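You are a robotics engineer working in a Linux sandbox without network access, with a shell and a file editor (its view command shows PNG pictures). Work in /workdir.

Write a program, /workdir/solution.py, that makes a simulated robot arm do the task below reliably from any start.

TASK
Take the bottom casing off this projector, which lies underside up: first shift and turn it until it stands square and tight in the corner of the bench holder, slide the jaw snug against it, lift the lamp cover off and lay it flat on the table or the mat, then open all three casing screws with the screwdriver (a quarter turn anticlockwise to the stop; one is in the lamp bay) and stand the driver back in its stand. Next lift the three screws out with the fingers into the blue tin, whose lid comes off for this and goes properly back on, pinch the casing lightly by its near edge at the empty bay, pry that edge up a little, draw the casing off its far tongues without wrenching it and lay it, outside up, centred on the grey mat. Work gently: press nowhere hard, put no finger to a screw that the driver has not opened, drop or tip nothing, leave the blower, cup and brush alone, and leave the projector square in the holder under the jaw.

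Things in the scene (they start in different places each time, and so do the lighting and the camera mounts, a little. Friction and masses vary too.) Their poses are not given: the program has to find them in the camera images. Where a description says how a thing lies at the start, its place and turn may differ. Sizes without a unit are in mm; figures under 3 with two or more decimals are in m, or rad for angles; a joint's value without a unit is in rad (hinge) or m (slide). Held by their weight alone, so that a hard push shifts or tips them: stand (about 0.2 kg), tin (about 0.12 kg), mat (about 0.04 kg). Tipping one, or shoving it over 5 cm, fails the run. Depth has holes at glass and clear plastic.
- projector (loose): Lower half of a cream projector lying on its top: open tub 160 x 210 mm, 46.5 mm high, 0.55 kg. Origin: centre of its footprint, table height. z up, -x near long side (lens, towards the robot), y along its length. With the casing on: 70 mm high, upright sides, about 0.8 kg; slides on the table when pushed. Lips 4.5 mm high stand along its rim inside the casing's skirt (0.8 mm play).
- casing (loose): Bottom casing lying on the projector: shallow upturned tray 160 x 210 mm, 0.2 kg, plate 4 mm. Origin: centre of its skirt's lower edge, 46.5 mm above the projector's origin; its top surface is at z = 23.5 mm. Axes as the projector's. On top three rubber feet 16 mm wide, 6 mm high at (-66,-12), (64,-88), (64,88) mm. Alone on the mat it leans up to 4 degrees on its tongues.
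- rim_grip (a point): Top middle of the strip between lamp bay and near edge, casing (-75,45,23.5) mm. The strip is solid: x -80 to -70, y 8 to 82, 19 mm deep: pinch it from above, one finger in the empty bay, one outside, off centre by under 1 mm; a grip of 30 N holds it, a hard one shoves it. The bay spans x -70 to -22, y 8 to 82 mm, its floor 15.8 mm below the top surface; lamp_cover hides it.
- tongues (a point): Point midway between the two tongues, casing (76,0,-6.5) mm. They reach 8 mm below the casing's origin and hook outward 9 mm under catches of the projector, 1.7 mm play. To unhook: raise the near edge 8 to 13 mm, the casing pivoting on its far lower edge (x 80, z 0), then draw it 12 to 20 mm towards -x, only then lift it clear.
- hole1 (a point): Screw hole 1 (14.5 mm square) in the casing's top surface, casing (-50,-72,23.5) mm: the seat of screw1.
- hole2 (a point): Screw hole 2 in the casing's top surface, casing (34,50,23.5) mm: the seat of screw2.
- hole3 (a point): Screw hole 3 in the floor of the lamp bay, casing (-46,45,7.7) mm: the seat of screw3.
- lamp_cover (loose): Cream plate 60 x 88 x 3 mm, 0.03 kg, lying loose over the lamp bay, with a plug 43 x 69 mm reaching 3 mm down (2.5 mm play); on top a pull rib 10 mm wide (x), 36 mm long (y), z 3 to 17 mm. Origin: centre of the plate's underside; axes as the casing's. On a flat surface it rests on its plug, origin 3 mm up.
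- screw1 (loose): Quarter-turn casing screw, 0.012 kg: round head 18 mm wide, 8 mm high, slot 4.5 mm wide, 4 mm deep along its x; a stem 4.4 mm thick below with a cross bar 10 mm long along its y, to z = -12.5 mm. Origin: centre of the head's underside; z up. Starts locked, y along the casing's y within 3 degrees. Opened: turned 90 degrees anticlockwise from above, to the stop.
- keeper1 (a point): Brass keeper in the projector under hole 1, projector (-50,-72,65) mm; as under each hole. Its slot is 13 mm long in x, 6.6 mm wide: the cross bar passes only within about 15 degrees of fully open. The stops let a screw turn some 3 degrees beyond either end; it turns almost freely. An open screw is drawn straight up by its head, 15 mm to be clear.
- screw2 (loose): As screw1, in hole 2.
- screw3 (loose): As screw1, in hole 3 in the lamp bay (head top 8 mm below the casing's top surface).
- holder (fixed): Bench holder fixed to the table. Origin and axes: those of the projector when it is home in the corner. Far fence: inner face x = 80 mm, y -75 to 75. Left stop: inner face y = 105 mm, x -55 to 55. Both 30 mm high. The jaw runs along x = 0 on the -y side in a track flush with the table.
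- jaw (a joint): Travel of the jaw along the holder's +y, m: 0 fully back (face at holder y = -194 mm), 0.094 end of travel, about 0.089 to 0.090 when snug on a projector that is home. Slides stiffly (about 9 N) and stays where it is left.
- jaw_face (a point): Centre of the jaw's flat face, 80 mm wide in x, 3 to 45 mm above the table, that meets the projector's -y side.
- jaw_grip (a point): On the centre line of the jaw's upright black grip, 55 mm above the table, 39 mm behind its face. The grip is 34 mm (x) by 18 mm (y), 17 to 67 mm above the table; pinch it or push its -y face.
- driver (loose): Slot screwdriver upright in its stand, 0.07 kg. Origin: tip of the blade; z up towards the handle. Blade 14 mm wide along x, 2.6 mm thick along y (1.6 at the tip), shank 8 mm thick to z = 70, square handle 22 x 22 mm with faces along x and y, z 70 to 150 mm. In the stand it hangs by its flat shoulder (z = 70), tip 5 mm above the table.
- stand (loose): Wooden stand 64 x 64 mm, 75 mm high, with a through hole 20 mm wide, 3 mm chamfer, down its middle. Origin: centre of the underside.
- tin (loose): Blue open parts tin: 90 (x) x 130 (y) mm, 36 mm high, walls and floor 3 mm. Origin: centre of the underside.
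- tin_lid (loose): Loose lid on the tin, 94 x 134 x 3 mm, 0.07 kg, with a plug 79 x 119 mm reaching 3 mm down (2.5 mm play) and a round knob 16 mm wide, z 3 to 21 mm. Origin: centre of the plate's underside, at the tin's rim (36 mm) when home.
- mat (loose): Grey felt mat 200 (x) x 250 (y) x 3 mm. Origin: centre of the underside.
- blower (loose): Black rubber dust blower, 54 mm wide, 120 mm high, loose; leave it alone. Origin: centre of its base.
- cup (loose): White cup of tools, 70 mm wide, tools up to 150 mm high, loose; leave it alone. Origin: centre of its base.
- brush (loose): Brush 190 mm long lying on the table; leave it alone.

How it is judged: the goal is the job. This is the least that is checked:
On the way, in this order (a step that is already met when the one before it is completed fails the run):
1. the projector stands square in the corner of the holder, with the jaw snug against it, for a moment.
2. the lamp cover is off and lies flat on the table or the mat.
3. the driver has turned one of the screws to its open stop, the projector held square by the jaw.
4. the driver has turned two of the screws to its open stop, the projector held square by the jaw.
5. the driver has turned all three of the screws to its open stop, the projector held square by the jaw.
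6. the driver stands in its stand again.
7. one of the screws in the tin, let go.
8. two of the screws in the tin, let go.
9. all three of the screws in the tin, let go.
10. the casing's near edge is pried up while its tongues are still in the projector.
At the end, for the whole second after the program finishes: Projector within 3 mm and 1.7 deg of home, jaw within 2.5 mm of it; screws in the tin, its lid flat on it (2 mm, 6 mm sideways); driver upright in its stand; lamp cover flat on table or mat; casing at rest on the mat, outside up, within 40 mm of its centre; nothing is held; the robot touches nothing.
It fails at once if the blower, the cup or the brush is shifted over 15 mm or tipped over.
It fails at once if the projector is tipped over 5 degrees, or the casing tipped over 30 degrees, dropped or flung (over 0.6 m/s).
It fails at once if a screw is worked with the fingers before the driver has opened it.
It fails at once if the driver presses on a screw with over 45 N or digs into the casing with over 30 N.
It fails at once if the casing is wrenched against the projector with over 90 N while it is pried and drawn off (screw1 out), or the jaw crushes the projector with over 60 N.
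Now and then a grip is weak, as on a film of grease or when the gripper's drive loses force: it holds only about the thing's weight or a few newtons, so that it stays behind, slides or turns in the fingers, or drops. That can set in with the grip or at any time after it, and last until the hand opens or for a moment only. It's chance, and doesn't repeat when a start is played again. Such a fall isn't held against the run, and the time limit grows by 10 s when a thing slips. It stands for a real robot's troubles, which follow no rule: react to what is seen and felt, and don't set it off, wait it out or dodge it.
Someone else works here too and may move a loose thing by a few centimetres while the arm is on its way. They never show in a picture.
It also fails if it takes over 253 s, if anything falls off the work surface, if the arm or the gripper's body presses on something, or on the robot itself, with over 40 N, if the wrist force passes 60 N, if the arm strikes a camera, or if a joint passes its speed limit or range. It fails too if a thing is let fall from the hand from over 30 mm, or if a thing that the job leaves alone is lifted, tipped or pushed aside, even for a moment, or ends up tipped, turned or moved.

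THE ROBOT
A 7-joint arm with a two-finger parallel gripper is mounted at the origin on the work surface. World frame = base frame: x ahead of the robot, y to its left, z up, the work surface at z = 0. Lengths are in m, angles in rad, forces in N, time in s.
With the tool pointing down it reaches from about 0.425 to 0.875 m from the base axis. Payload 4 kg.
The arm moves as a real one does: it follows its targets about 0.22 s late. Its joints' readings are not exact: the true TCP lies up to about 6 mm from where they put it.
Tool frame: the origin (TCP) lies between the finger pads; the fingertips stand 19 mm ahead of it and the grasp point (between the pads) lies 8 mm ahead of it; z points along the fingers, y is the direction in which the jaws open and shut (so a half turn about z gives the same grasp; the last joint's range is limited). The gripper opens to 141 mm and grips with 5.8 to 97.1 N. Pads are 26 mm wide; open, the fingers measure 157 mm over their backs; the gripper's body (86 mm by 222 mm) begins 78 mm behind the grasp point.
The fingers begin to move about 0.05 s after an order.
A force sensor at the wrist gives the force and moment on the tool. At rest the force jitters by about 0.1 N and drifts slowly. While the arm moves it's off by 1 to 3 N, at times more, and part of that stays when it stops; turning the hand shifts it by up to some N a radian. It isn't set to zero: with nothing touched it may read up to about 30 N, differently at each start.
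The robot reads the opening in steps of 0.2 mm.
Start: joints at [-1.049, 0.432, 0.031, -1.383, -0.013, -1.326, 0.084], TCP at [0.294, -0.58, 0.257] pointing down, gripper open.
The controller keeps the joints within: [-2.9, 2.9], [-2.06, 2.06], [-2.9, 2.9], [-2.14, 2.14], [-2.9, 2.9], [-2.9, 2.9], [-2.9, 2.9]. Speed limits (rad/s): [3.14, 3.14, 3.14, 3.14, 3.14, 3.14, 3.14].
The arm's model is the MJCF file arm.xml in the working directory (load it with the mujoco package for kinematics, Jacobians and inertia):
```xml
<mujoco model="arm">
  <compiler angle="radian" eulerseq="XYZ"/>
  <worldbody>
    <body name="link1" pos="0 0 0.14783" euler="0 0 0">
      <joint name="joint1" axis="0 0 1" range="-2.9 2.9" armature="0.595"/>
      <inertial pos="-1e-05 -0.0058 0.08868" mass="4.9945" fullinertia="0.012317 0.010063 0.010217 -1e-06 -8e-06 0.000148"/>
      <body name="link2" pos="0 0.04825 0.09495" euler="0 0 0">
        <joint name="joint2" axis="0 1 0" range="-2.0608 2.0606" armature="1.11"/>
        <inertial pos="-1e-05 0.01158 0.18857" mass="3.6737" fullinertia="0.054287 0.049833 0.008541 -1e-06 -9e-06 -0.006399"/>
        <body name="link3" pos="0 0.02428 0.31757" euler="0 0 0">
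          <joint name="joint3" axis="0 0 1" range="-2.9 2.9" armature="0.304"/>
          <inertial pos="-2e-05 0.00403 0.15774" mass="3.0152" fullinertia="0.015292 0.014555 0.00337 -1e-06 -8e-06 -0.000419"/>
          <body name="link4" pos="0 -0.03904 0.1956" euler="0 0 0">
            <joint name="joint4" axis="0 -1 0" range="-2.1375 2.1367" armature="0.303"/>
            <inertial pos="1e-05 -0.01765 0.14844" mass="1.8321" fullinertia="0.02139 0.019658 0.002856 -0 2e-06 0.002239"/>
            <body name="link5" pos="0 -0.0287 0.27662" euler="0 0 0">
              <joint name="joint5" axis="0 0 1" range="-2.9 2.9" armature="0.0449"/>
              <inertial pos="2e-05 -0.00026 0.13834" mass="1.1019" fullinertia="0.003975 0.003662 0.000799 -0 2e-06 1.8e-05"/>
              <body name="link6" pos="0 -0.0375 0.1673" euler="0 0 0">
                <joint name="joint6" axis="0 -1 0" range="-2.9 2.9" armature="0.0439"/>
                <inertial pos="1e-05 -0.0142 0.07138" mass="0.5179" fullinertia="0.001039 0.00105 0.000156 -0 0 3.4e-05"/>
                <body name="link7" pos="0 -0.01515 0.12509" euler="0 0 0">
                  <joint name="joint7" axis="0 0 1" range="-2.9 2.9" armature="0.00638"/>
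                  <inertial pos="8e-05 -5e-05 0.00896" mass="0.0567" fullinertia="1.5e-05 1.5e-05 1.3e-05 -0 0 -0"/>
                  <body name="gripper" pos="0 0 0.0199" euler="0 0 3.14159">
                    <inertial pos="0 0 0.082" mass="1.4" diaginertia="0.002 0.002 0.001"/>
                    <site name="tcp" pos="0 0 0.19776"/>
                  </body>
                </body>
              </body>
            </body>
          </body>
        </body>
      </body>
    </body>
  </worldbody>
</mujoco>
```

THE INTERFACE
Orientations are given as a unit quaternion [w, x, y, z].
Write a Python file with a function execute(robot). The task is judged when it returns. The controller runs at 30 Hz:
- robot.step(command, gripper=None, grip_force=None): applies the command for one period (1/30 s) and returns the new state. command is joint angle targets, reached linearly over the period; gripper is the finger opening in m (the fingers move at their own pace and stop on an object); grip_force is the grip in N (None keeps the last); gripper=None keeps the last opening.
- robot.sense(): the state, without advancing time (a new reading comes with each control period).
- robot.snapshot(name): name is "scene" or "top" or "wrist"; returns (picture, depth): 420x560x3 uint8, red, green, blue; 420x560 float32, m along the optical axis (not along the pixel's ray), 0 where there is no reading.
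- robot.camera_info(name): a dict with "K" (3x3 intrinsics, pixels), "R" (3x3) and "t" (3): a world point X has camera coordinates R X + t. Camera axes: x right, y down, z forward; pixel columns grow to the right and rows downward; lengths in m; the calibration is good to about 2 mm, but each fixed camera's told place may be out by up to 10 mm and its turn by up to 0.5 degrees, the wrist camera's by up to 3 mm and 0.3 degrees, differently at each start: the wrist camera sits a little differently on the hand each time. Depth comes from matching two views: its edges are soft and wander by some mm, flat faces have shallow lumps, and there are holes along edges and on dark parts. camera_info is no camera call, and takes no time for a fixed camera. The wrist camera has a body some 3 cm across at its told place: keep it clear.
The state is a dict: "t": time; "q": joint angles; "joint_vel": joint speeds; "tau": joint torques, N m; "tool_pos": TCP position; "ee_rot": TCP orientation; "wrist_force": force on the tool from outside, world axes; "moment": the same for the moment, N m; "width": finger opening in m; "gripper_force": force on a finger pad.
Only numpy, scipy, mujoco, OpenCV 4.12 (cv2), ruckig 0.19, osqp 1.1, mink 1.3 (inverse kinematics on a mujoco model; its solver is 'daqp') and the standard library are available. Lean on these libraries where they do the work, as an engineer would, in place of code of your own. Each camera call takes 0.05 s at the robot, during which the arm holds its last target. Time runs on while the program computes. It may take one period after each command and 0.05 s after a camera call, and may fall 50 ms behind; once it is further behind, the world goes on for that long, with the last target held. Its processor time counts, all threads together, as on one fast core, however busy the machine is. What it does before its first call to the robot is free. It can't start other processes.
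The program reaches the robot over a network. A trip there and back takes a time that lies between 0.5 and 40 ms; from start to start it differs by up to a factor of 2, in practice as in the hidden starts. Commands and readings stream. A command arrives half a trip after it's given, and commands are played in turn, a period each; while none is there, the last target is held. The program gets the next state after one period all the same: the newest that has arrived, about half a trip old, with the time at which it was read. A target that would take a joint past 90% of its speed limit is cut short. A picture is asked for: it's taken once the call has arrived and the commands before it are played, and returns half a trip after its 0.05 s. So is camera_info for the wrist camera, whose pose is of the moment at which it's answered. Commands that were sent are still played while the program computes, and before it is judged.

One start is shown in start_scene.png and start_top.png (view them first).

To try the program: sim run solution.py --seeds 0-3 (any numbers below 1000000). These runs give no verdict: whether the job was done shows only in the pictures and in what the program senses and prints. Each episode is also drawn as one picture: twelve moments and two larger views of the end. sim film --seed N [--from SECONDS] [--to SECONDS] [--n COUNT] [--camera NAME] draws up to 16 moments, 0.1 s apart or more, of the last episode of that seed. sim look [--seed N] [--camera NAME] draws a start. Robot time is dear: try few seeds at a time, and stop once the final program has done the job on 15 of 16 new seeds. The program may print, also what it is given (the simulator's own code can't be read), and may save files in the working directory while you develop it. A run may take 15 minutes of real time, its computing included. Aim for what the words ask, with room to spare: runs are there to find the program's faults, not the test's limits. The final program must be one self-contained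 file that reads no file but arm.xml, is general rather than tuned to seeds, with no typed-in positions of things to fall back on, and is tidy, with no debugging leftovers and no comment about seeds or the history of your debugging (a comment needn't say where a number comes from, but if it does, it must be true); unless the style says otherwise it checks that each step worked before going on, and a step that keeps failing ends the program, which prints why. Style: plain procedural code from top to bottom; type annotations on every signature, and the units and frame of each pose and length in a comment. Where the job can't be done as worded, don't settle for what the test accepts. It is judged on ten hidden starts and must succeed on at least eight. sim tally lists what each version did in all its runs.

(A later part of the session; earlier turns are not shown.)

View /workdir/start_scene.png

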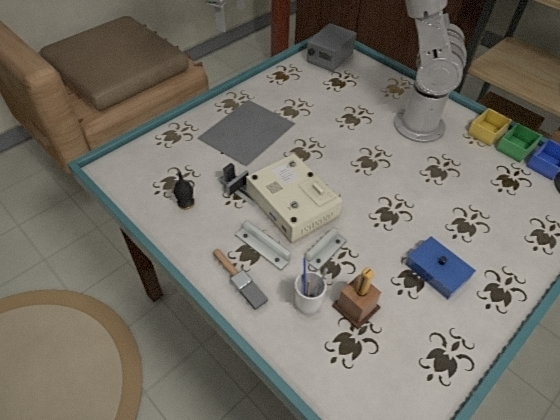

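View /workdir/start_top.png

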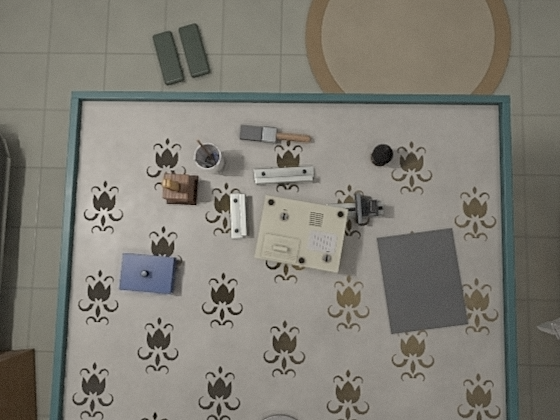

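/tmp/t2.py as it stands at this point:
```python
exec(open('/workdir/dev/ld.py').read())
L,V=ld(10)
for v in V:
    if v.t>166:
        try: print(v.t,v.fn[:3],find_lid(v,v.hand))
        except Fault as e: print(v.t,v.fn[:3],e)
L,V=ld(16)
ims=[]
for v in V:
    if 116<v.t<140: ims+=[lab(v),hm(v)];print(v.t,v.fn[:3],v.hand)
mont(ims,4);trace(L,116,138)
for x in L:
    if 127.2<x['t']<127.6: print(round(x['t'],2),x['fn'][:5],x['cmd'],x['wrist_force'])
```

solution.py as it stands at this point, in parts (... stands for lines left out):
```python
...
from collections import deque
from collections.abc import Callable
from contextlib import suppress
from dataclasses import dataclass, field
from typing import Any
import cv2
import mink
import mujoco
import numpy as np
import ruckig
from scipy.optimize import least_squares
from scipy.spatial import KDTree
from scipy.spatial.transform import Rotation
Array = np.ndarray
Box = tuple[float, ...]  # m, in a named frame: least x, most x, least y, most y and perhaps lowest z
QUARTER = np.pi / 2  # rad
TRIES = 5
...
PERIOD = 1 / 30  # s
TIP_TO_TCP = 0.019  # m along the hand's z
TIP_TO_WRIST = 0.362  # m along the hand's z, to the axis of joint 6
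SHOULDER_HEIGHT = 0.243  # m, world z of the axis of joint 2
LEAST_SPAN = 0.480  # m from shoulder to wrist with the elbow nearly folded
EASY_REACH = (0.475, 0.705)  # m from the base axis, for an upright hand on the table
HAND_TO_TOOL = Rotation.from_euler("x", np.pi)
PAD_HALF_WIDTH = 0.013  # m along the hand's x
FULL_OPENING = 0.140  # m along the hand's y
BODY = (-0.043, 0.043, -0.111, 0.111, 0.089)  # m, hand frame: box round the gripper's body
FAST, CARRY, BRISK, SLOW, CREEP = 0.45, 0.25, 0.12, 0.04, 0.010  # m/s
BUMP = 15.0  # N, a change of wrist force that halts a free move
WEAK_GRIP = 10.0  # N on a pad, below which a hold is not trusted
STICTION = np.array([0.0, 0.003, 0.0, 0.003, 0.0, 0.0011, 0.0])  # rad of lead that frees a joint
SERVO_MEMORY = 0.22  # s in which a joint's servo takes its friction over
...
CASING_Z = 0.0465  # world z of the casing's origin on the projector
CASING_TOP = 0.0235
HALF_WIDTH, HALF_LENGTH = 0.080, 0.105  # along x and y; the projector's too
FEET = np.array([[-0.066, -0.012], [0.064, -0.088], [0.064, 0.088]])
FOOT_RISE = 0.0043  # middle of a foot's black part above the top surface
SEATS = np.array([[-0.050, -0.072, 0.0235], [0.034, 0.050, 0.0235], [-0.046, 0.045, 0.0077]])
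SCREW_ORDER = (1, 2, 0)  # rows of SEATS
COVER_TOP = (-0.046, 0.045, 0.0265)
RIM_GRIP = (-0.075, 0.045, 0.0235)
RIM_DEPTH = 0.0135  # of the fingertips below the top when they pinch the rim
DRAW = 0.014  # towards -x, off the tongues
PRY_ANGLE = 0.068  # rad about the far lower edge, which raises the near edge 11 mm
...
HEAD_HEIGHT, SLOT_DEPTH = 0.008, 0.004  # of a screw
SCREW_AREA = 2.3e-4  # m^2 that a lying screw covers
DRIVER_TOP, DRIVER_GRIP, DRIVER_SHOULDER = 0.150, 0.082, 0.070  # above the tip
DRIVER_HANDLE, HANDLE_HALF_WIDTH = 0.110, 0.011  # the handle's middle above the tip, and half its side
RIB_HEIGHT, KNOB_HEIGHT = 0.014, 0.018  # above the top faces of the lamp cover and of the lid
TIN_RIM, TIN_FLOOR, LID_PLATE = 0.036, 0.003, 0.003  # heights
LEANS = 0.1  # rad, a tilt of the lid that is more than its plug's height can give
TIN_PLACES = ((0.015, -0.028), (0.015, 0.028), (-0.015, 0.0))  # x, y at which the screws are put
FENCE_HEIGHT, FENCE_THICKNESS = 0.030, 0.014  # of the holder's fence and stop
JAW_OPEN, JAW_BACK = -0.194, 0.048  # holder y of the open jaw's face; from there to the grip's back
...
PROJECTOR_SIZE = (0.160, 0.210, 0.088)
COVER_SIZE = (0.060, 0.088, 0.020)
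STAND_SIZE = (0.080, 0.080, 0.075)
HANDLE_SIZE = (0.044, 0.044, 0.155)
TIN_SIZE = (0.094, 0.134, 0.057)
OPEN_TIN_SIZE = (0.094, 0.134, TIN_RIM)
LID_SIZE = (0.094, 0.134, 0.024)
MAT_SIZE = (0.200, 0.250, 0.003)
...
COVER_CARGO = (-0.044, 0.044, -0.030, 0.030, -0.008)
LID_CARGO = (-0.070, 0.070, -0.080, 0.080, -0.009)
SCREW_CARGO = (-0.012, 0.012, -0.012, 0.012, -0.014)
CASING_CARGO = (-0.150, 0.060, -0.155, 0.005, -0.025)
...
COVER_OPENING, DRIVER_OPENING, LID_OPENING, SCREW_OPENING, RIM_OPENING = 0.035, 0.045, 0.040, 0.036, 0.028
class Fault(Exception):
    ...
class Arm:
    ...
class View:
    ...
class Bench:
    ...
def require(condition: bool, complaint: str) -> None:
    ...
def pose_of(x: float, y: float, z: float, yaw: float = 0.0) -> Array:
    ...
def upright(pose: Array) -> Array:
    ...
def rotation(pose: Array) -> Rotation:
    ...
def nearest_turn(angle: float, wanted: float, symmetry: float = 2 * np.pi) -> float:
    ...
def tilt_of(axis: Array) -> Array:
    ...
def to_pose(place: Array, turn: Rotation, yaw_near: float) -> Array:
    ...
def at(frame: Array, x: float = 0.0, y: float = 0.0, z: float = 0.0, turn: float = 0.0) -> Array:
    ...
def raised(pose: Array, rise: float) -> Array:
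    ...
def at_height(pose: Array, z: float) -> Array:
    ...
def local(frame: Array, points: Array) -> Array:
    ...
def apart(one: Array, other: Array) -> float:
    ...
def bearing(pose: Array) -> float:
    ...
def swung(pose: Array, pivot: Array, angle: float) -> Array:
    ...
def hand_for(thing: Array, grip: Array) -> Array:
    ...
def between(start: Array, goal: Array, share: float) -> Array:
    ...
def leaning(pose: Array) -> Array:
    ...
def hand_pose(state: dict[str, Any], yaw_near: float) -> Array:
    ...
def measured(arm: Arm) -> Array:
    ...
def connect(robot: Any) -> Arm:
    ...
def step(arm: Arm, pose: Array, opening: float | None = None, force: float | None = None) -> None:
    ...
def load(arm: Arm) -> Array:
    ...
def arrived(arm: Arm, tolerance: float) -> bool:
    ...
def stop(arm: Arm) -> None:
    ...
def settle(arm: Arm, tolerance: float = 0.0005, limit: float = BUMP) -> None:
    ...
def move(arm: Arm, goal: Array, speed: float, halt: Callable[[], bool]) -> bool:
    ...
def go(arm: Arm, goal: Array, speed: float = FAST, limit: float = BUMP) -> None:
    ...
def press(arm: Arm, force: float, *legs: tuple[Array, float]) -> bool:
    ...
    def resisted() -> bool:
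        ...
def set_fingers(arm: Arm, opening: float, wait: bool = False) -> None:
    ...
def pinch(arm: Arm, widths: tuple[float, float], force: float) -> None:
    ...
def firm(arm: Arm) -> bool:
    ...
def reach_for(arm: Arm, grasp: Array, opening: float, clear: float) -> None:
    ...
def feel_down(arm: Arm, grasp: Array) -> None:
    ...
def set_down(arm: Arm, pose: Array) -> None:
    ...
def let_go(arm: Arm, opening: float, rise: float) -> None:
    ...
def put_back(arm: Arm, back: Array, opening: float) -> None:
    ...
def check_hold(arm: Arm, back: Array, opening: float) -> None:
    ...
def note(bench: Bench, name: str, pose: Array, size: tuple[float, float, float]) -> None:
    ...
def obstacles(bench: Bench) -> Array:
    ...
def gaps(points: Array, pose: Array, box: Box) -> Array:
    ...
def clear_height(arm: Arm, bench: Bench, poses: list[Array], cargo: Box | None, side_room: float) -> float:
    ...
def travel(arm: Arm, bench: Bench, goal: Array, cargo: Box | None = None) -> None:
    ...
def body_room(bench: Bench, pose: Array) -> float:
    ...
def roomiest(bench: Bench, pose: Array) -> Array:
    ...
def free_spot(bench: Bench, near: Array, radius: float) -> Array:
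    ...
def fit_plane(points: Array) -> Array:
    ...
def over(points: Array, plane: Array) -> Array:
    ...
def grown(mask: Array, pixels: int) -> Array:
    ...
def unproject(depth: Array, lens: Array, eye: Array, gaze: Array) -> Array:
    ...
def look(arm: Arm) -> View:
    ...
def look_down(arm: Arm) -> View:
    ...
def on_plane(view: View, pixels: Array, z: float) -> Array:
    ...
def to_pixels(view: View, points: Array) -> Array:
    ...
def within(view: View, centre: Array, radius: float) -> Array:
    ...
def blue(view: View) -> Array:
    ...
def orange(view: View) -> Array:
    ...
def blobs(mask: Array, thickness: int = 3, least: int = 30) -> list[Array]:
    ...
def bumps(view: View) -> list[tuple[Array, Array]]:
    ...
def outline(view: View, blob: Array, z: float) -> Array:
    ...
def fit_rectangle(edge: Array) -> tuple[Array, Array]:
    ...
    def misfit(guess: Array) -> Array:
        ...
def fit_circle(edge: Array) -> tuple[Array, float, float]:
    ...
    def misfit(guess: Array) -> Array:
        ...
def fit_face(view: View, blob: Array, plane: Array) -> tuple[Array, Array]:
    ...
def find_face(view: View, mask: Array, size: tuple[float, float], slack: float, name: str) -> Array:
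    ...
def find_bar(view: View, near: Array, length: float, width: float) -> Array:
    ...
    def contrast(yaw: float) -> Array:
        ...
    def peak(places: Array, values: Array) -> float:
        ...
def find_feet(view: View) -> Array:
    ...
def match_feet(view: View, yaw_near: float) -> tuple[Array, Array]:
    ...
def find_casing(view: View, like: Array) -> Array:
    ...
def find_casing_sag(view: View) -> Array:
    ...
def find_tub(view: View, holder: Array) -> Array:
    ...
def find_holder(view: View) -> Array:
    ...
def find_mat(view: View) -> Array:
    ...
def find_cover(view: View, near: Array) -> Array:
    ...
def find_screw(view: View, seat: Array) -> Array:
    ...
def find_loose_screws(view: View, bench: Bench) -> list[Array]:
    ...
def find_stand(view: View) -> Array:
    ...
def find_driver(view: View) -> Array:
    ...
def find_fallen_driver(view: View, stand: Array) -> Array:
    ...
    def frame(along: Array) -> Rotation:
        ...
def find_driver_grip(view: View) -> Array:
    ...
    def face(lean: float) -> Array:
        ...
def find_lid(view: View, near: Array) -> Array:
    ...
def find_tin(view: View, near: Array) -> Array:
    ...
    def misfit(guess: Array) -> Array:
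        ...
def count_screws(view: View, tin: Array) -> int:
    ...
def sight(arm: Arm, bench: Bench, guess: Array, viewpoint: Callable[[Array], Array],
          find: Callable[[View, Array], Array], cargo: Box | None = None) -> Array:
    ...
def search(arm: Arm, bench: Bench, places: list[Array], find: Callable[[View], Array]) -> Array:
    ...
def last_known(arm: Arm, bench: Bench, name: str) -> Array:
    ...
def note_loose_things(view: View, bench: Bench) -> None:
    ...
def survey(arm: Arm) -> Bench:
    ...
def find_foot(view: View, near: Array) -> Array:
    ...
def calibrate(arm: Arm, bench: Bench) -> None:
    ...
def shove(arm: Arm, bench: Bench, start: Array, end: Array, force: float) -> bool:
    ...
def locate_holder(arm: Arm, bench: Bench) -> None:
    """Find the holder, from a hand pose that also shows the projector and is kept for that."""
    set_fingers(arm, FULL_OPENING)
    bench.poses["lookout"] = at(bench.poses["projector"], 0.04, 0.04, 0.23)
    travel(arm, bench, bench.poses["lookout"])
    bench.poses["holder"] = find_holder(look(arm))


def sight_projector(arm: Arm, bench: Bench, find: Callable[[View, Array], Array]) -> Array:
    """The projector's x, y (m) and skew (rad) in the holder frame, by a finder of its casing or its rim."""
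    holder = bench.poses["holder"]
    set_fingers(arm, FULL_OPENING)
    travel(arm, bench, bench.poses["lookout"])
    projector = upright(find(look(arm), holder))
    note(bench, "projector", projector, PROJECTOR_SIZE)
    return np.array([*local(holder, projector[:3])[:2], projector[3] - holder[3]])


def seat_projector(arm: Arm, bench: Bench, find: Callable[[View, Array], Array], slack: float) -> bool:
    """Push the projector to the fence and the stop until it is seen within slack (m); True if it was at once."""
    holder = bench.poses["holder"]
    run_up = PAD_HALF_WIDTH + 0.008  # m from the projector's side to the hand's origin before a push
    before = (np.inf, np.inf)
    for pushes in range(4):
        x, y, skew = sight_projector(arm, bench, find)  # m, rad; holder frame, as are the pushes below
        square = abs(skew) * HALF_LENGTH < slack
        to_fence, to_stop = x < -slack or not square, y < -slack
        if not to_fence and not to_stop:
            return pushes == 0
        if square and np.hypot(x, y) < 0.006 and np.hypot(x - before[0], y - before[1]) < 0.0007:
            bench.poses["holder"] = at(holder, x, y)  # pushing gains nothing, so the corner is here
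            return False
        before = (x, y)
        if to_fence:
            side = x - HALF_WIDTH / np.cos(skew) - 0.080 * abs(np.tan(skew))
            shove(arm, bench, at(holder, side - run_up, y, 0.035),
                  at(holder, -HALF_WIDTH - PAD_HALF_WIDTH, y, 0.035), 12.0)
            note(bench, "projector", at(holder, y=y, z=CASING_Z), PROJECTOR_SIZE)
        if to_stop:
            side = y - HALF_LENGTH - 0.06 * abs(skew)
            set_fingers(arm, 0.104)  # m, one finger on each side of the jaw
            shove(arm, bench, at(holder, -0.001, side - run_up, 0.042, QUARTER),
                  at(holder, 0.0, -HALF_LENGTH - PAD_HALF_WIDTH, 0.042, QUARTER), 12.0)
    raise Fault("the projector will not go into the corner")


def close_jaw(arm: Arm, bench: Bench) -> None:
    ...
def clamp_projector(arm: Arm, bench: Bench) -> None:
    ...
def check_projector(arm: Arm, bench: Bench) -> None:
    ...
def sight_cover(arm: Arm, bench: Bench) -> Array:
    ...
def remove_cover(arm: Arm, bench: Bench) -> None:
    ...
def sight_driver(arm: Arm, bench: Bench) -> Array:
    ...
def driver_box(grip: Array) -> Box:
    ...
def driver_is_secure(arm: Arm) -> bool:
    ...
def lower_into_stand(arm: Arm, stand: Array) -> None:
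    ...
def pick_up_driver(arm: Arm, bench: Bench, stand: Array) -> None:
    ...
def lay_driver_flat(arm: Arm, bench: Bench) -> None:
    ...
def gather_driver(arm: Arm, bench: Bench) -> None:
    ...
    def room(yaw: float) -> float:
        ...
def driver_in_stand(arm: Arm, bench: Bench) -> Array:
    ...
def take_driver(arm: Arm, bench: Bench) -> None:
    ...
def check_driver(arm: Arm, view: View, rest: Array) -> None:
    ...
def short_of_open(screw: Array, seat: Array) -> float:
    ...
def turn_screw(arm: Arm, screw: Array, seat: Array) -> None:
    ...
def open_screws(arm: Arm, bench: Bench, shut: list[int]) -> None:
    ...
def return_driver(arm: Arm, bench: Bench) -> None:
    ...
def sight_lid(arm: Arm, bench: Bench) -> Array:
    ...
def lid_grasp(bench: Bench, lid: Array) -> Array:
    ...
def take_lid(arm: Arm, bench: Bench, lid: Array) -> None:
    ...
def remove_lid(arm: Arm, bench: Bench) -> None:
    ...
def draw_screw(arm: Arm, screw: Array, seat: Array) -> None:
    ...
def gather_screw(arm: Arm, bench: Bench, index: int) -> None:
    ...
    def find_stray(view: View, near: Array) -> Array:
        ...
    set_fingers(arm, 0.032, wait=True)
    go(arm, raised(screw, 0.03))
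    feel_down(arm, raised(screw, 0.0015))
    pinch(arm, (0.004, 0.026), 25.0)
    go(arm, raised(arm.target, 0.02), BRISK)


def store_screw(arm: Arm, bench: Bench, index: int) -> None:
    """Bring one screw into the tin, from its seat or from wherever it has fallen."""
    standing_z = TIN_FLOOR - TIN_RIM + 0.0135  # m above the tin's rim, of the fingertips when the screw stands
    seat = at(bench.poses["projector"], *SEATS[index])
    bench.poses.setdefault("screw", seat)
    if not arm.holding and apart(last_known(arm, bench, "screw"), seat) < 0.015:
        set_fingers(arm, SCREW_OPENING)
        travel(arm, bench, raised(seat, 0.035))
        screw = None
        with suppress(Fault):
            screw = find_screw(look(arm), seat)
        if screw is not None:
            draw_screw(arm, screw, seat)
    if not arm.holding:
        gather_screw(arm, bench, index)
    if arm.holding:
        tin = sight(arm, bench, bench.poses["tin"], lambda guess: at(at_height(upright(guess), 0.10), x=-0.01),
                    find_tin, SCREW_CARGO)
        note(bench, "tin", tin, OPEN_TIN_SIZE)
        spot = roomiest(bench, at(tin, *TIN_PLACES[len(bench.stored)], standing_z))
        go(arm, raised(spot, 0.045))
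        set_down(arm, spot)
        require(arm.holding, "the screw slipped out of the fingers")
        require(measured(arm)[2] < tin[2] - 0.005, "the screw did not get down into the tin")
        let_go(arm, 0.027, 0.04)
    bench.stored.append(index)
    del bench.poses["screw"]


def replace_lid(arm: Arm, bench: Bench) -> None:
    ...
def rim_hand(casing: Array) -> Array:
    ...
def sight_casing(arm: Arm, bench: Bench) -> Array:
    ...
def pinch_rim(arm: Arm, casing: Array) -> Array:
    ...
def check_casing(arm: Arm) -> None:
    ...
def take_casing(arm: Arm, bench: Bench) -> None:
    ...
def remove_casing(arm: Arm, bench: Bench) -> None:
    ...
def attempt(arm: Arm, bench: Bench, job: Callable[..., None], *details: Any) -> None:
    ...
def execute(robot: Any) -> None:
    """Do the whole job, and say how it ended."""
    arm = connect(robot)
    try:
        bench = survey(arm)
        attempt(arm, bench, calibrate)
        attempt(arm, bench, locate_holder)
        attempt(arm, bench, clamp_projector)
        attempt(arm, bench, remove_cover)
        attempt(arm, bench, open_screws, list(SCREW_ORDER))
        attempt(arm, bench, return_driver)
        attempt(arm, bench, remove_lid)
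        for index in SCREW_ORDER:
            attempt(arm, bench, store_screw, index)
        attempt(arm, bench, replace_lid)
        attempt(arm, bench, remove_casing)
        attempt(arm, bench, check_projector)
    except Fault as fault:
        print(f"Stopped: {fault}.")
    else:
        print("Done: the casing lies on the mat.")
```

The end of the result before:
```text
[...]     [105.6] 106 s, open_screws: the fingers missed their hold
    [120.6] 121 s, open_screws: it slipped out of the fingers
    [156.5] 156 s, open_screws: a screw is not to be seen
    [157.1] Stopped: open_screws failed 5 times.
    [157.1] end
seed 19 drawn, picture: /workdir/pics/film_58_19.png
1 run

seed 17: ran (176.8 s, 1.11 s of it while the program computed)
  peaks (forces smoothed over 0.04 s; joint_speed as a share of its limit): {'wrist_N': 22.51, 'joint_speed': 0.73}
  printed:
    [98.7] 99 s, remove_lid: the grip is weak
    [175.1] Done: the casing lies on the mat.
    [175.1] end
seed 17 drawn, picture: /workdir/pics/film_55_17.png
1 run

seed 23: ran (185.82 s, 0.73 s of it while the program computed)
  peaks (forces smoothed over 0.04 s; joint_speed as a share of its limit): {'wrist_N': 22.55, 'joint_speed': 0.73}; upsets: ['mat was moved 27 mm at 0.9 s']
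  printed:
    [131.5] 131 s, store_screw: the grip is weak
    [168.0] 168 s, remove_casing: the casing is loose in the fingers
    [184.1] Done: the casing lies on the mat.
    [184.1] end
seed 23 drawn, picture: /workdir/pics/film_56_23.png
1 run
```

```bash
cd /workdir && cat > /tmp/t2.py <<'E'
exec(open('/workdir/dev/ld.py').read())
L,V=ld(19)
ims=[]
for v in V:
    if 52<v.t<160:
        ims+=[lab(v)];r=''
        for f in (find_stand,find_driver,find_driver_grip,lambda v:find_fallen_driver(v,np.array([9,9.]))):
            try: r+=' '+f.__name__+str(f(v))
            except Exception: pass
        print('%.1f'%v.t,v.fn[:3],r)
mont(ims,4);trace(L,64,106)
E
python /tmp/t2.py; sim film --seed 19 --from 54 --to 122 --n 16
```

View /workdir/pics/m.png

View /workdir/pics/p.png

```text
54.1 ['take_driver', 'open_screws', 'attempt']  find_stand[ 0.4774  0.3283  0.0749 -0.0038  0.      0.    ] find_driver_grip[-0.0019  0.     -0.0817  0.      0.      0.0036]
58.0 ['sight', 'sight_driver', 'driver_in_stand']  find_stand[ 0.4758  0.328   0.0747 -1.5691  0.      0.    ] <lambda>[ 0.5452  0.1886  0.0155 -1.0598 -0.0909 -0.051 ]
59.4 ['sight', 'sight_driver', 'driver_in_stand']  find_stand[0.4765 0.3281 0.0748 1.5572 0.     0.    ] <lambda>[ 0.5452  0.1885  0.0156 -1.0541 -0.0938 -0.0533]
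60.9 ['sight', 'gather_driver', 'driver_in_stand']  find_stand[0.4758 0.3282 0.0747 1.5588 0.     0.    ] <lambda>[ 0.5448  0.1891  0.0154  2.0869 -0.1777 -0.1008]
63.2 ['search', 'pick_up_driver', 'gather_driver']  find_stand[0.4748 0.3264 0.0746 1.5654 0.     0.    ] <lambda>[ 0.5444  0.1865  0.0158 -1.0488 -0.0946 -0.0544]
64.6 ['sight', 'pick_up_driver', 'gather_driver']  <lambda>[ 0.545   0.1863  0.0156 -1.0504 -0.0885 -0.0507]
94.7 ['open_screws', 'attempt', 'execute']  find_driver_grip[ 0.0791  0.     -0.1194  0.      0.     -0.3872]
100.3 ['open_screws', 'attempt', 'execute']  find_driver_grip[ 0.0805  0.     -0.1192  0.      0.     -0.3958]
108.2 ['sight', 'sight_driver', 'driver_in_stand']  find_stand[ 0.4762  0.3286  0.0747 -0.0117  0.      0.    ]
109.7 ['sight', 'sight_driver', 'driver_in_stand']  find_stand[ 0.4765  0.3288  0.0748 -0.0077  0.      0.    ]
111.8 ['sight', 'gather_driver', 'driver_in_stand']  find_stand[0.4761 0.3283 0.0747 1.5652 0.     0.    ]
114.0 ['search', 'pick_up_driver', 'gather_driver']  <lambda>[ 0.523   0.0774  0.0809 -0.0523 -0.0065 -0.1242]
115.7 ['sight', 'pick_up_driver', 'gather_driver']  <lambda>[ 0.4915  0.3056  0.0531 -3.0127 -0.1086  0.8379]
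123.2 ['sight', 'sight_driver', 'driver_in_stand']  find_stand[ 0.4762  0.3287  0.0747 -0.0197  0.      0.    ]
124.6 ['sight', 'sight_driver', 'driver_in_stand']  find_stand[ 0.4767  0.3291  0.0748 -0.0065  0.      0.    ]
126.6 ['sight', 'gather_driver', 'driver_in_stand']  find_stand[0.4758 0.3282 0.0747 1.5583 0.     0.    ]
129.1 ['search', 'pick_up_driver', 'gather_driver']  <lambda>[ 0.5198  0.0765  0.0817 -0.0347 -0.0049 -0.1405]
129.9 ['sight', 'pick_up_driver', 'gather_driver']  <lambda>[ 0.4903  0.3055  0.0515 -2.9858 -0.1162  0.7398]
149.9 ['sight', 'sight_driver', 'driver_in_stand']  find_stand[0.4763 0.328  0.0748 1.5603 0.     0.    ] find_driver[0.477  0.3292 0.1546 0.4227 0.     0.    ] find_driver_grip[ 0.0096  0.     -0.1838  0.      0.     -0.0627]
153.8 ['take_driver', 'open_screws', 'attempt']  find_stand[ 0.4785  0.3283  0.0749 -0.0146  0.      0.    ] find_driver_grip[-0.0003  0.     -0.0823  0.      0.     -0.0066]
156.5 ['open_screws', 'attempt', 'execute']  find_driver_grip[-0.001   0.     -0.0831  0.      0.     -0.0012]
picture: /workdir/pics/part_3_19.png
```

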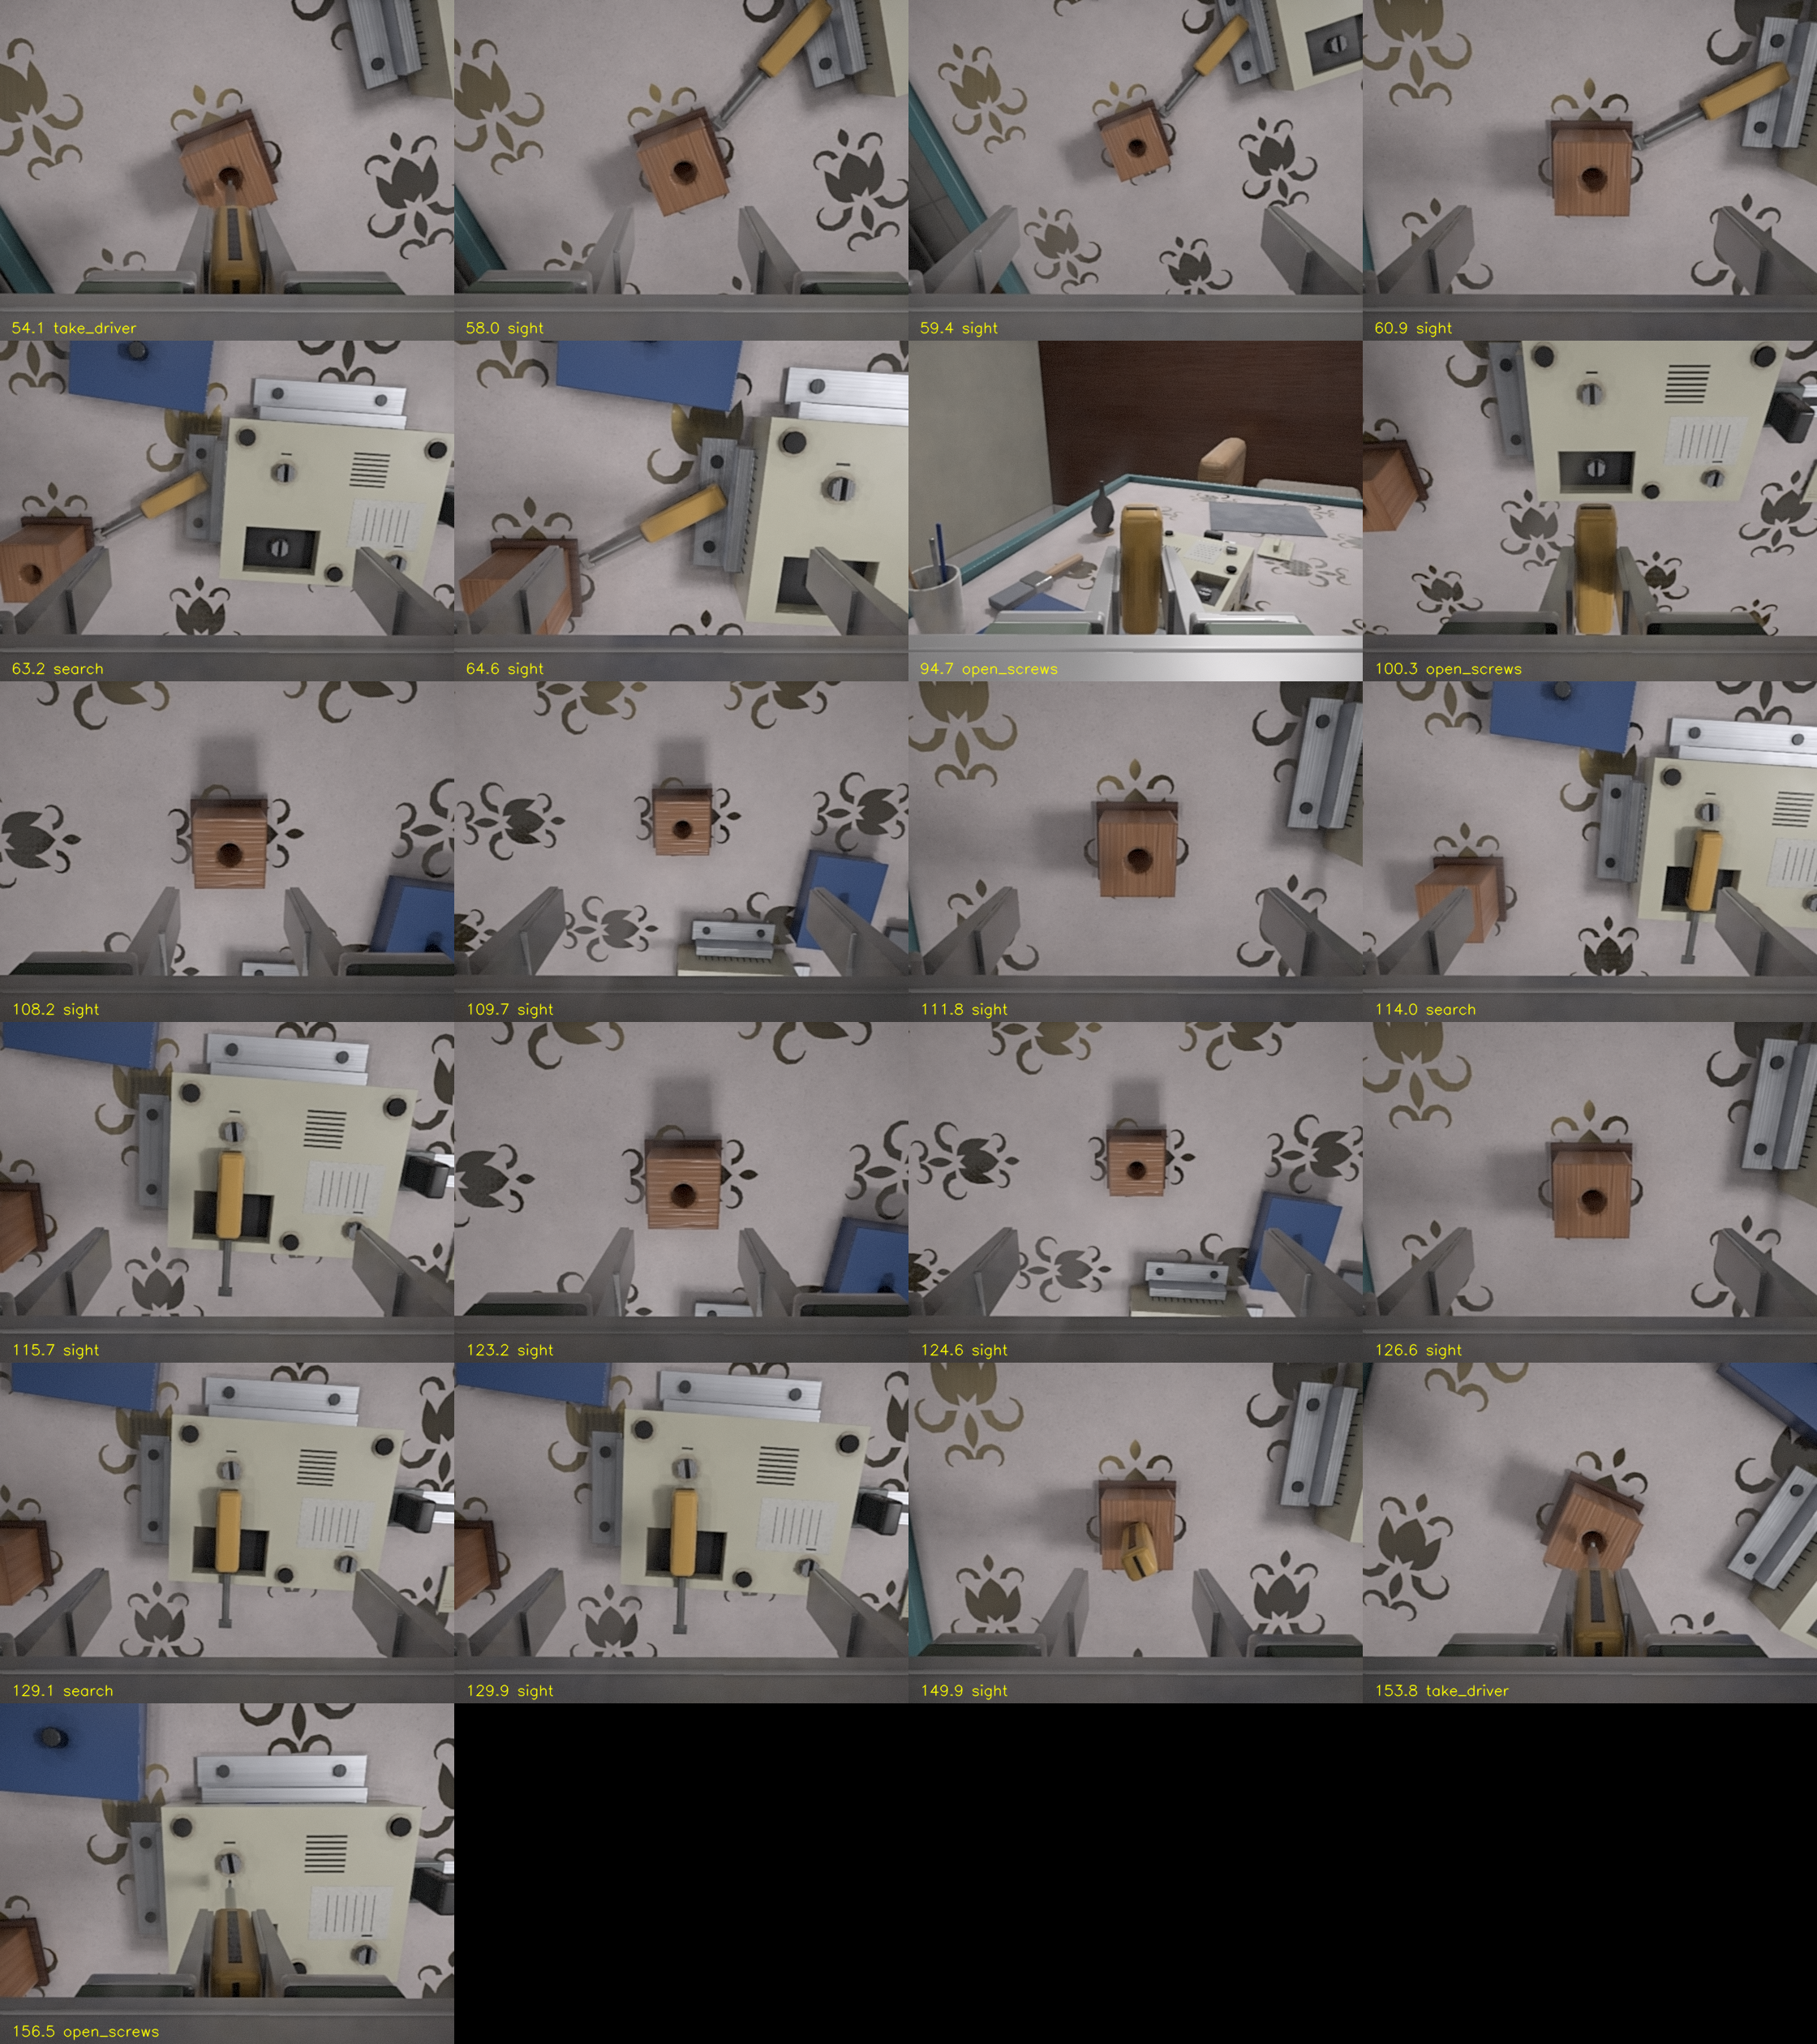

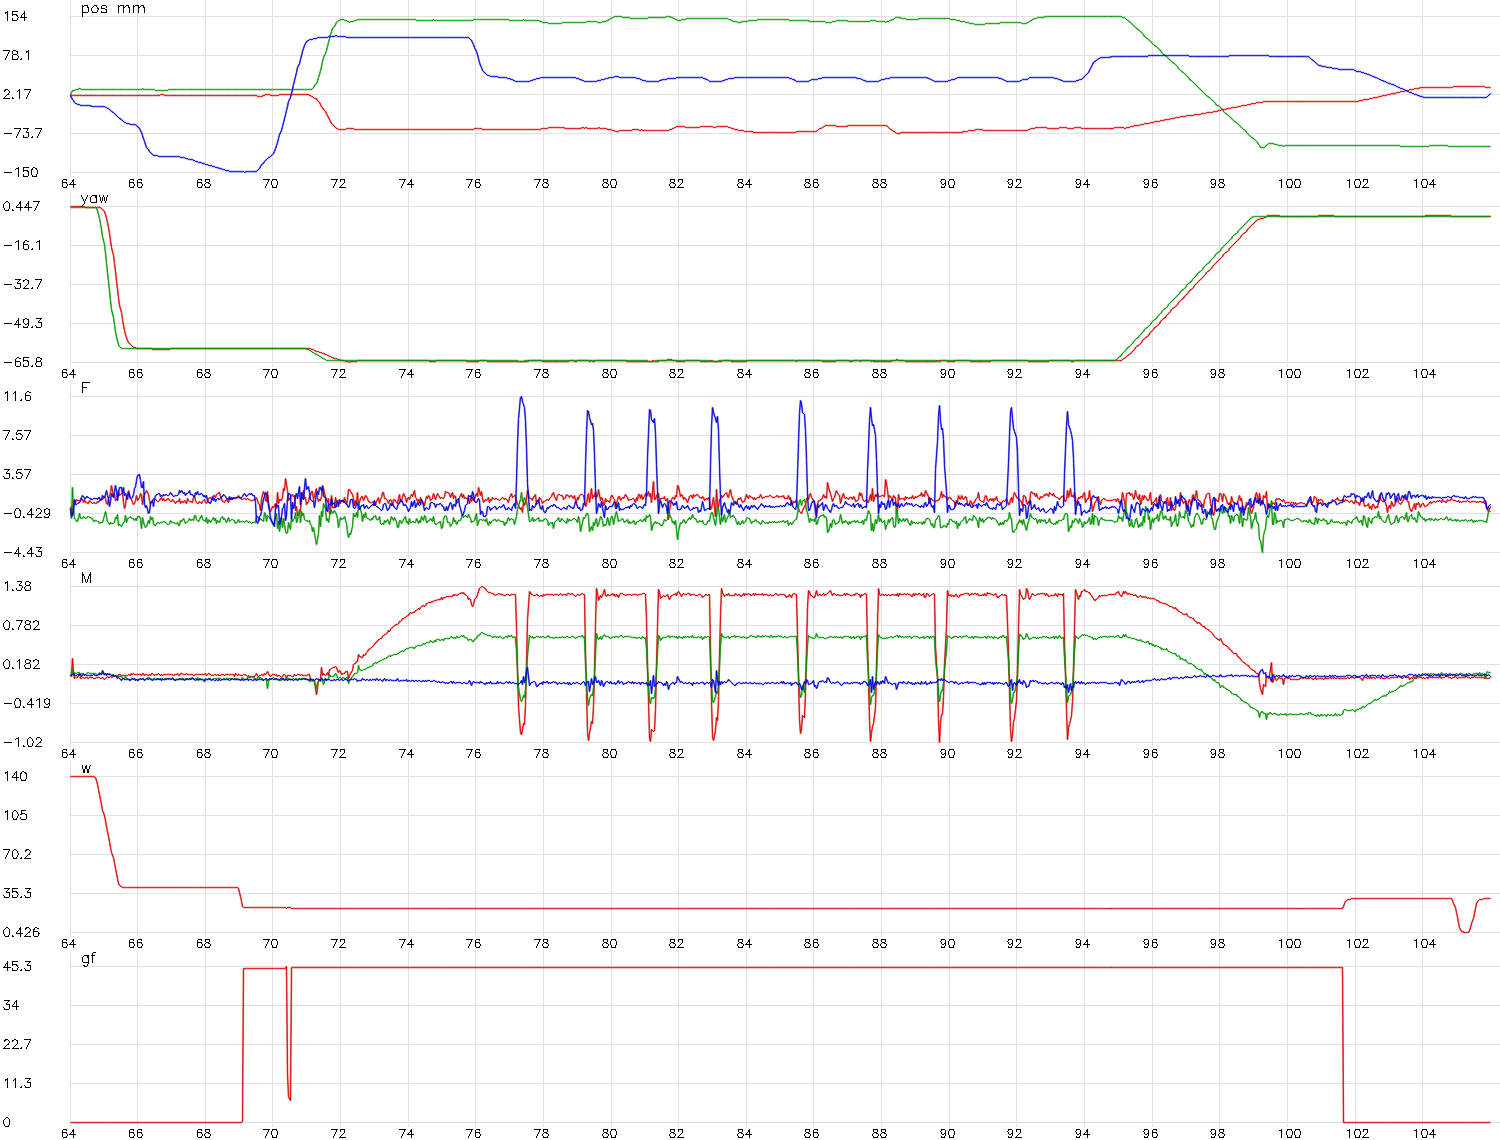

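```bash
cd /workdir && cat > /tmp/t2.py <<'E'
exec(open('/workdir/dev/ld.py').read())
import solution as S
def stats(view,seat):
    around = within(view, seat, 0.018) & np.isfinite(view.height)
    if around.sum()<=300: return [around.sum(),0,0,0,0]
    z = np.percentile(view.points[around, 2], 35) + HEAD_HEIGHT
    head = around & (abs(view.points[..., 2] - z) < 0.0025) & ~grown(view.points[..., 2] > z + 0.005, 2)
    if not blobs(head): return [around.sum(),(z-seat[2])*1e3,0,0,0]
    c, r = cv2.minEnclosingCircle(outline(view, sum(blobs(head)) > 0, z)[:, :2].astype(np.float32))
    sc=[];rq=S.require
    try: S.find_bar(view,np.array([*c,z]),0.018,0.0045);ok=1
    except Fault: ok=0
    return [around.sum(),(z-seat[2])*1e3,r*1e3,ok,len(blobs(head))]
A=[]
for s in (10,12,13,14,15,16,17,18,19,23):
    L,V=ld(s)
    c=[v for v in V if 'sight_projector' in v.fn and v.t<60][-1]
    cas=upright(find_casing(c,np.zeros(6)));seats=[at(cas,*x) for x in SEATS]
    for v in V:
        if v.fn[0] in('open_screws','store_screw'):
            i=np.argmin([apart(v.hand,x) for x in seats]);A.append([s,v.t,v.fn[0]=='open_screws',i,*stats(v,seats[i])])
            if s==19 and v.t>150: 
                cr=np.s_[150:270,230:350];mont([cv2.resize(x[cr],None,fx=6,fy=6,interpolation=0) for x in(lab(v),hm(v,0.06,0.1))],2);print(local(seats[i],at(v.hand,*find_driver_grip(v)[:3])[:3]))
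np.set_printoptions(precision=2,threshold=10000);A=np.array(A,float)
print(A[(abs(A[:,6]-9)>1)|(A[:,7]==0)]);print(np.percentile(A[:,4:],[0,5,50,95,100],axis=0))
E
python /tmp/t2.py
```

View /workdir/pics/m.png

```text
[-0.0165 -0.0004  0.0212]
[[  19.     94.71    1.      2.    247.      0.      0.      0.      0.  ]
 [  19.    156.49    1.      1.   2465.      8.2     6.97    1.      2.  ]]
[[ 247.      0.      0.      0.      0.  ]
 [2422.8     7.6     8.41    1.      2.  ]
 [2515.      8.11    8.79    1.      2.  ]
 [3279.      8.51    9.2     1.      2.  ]
 [3311.      8.6     9.39    1.      2.  ]]
```

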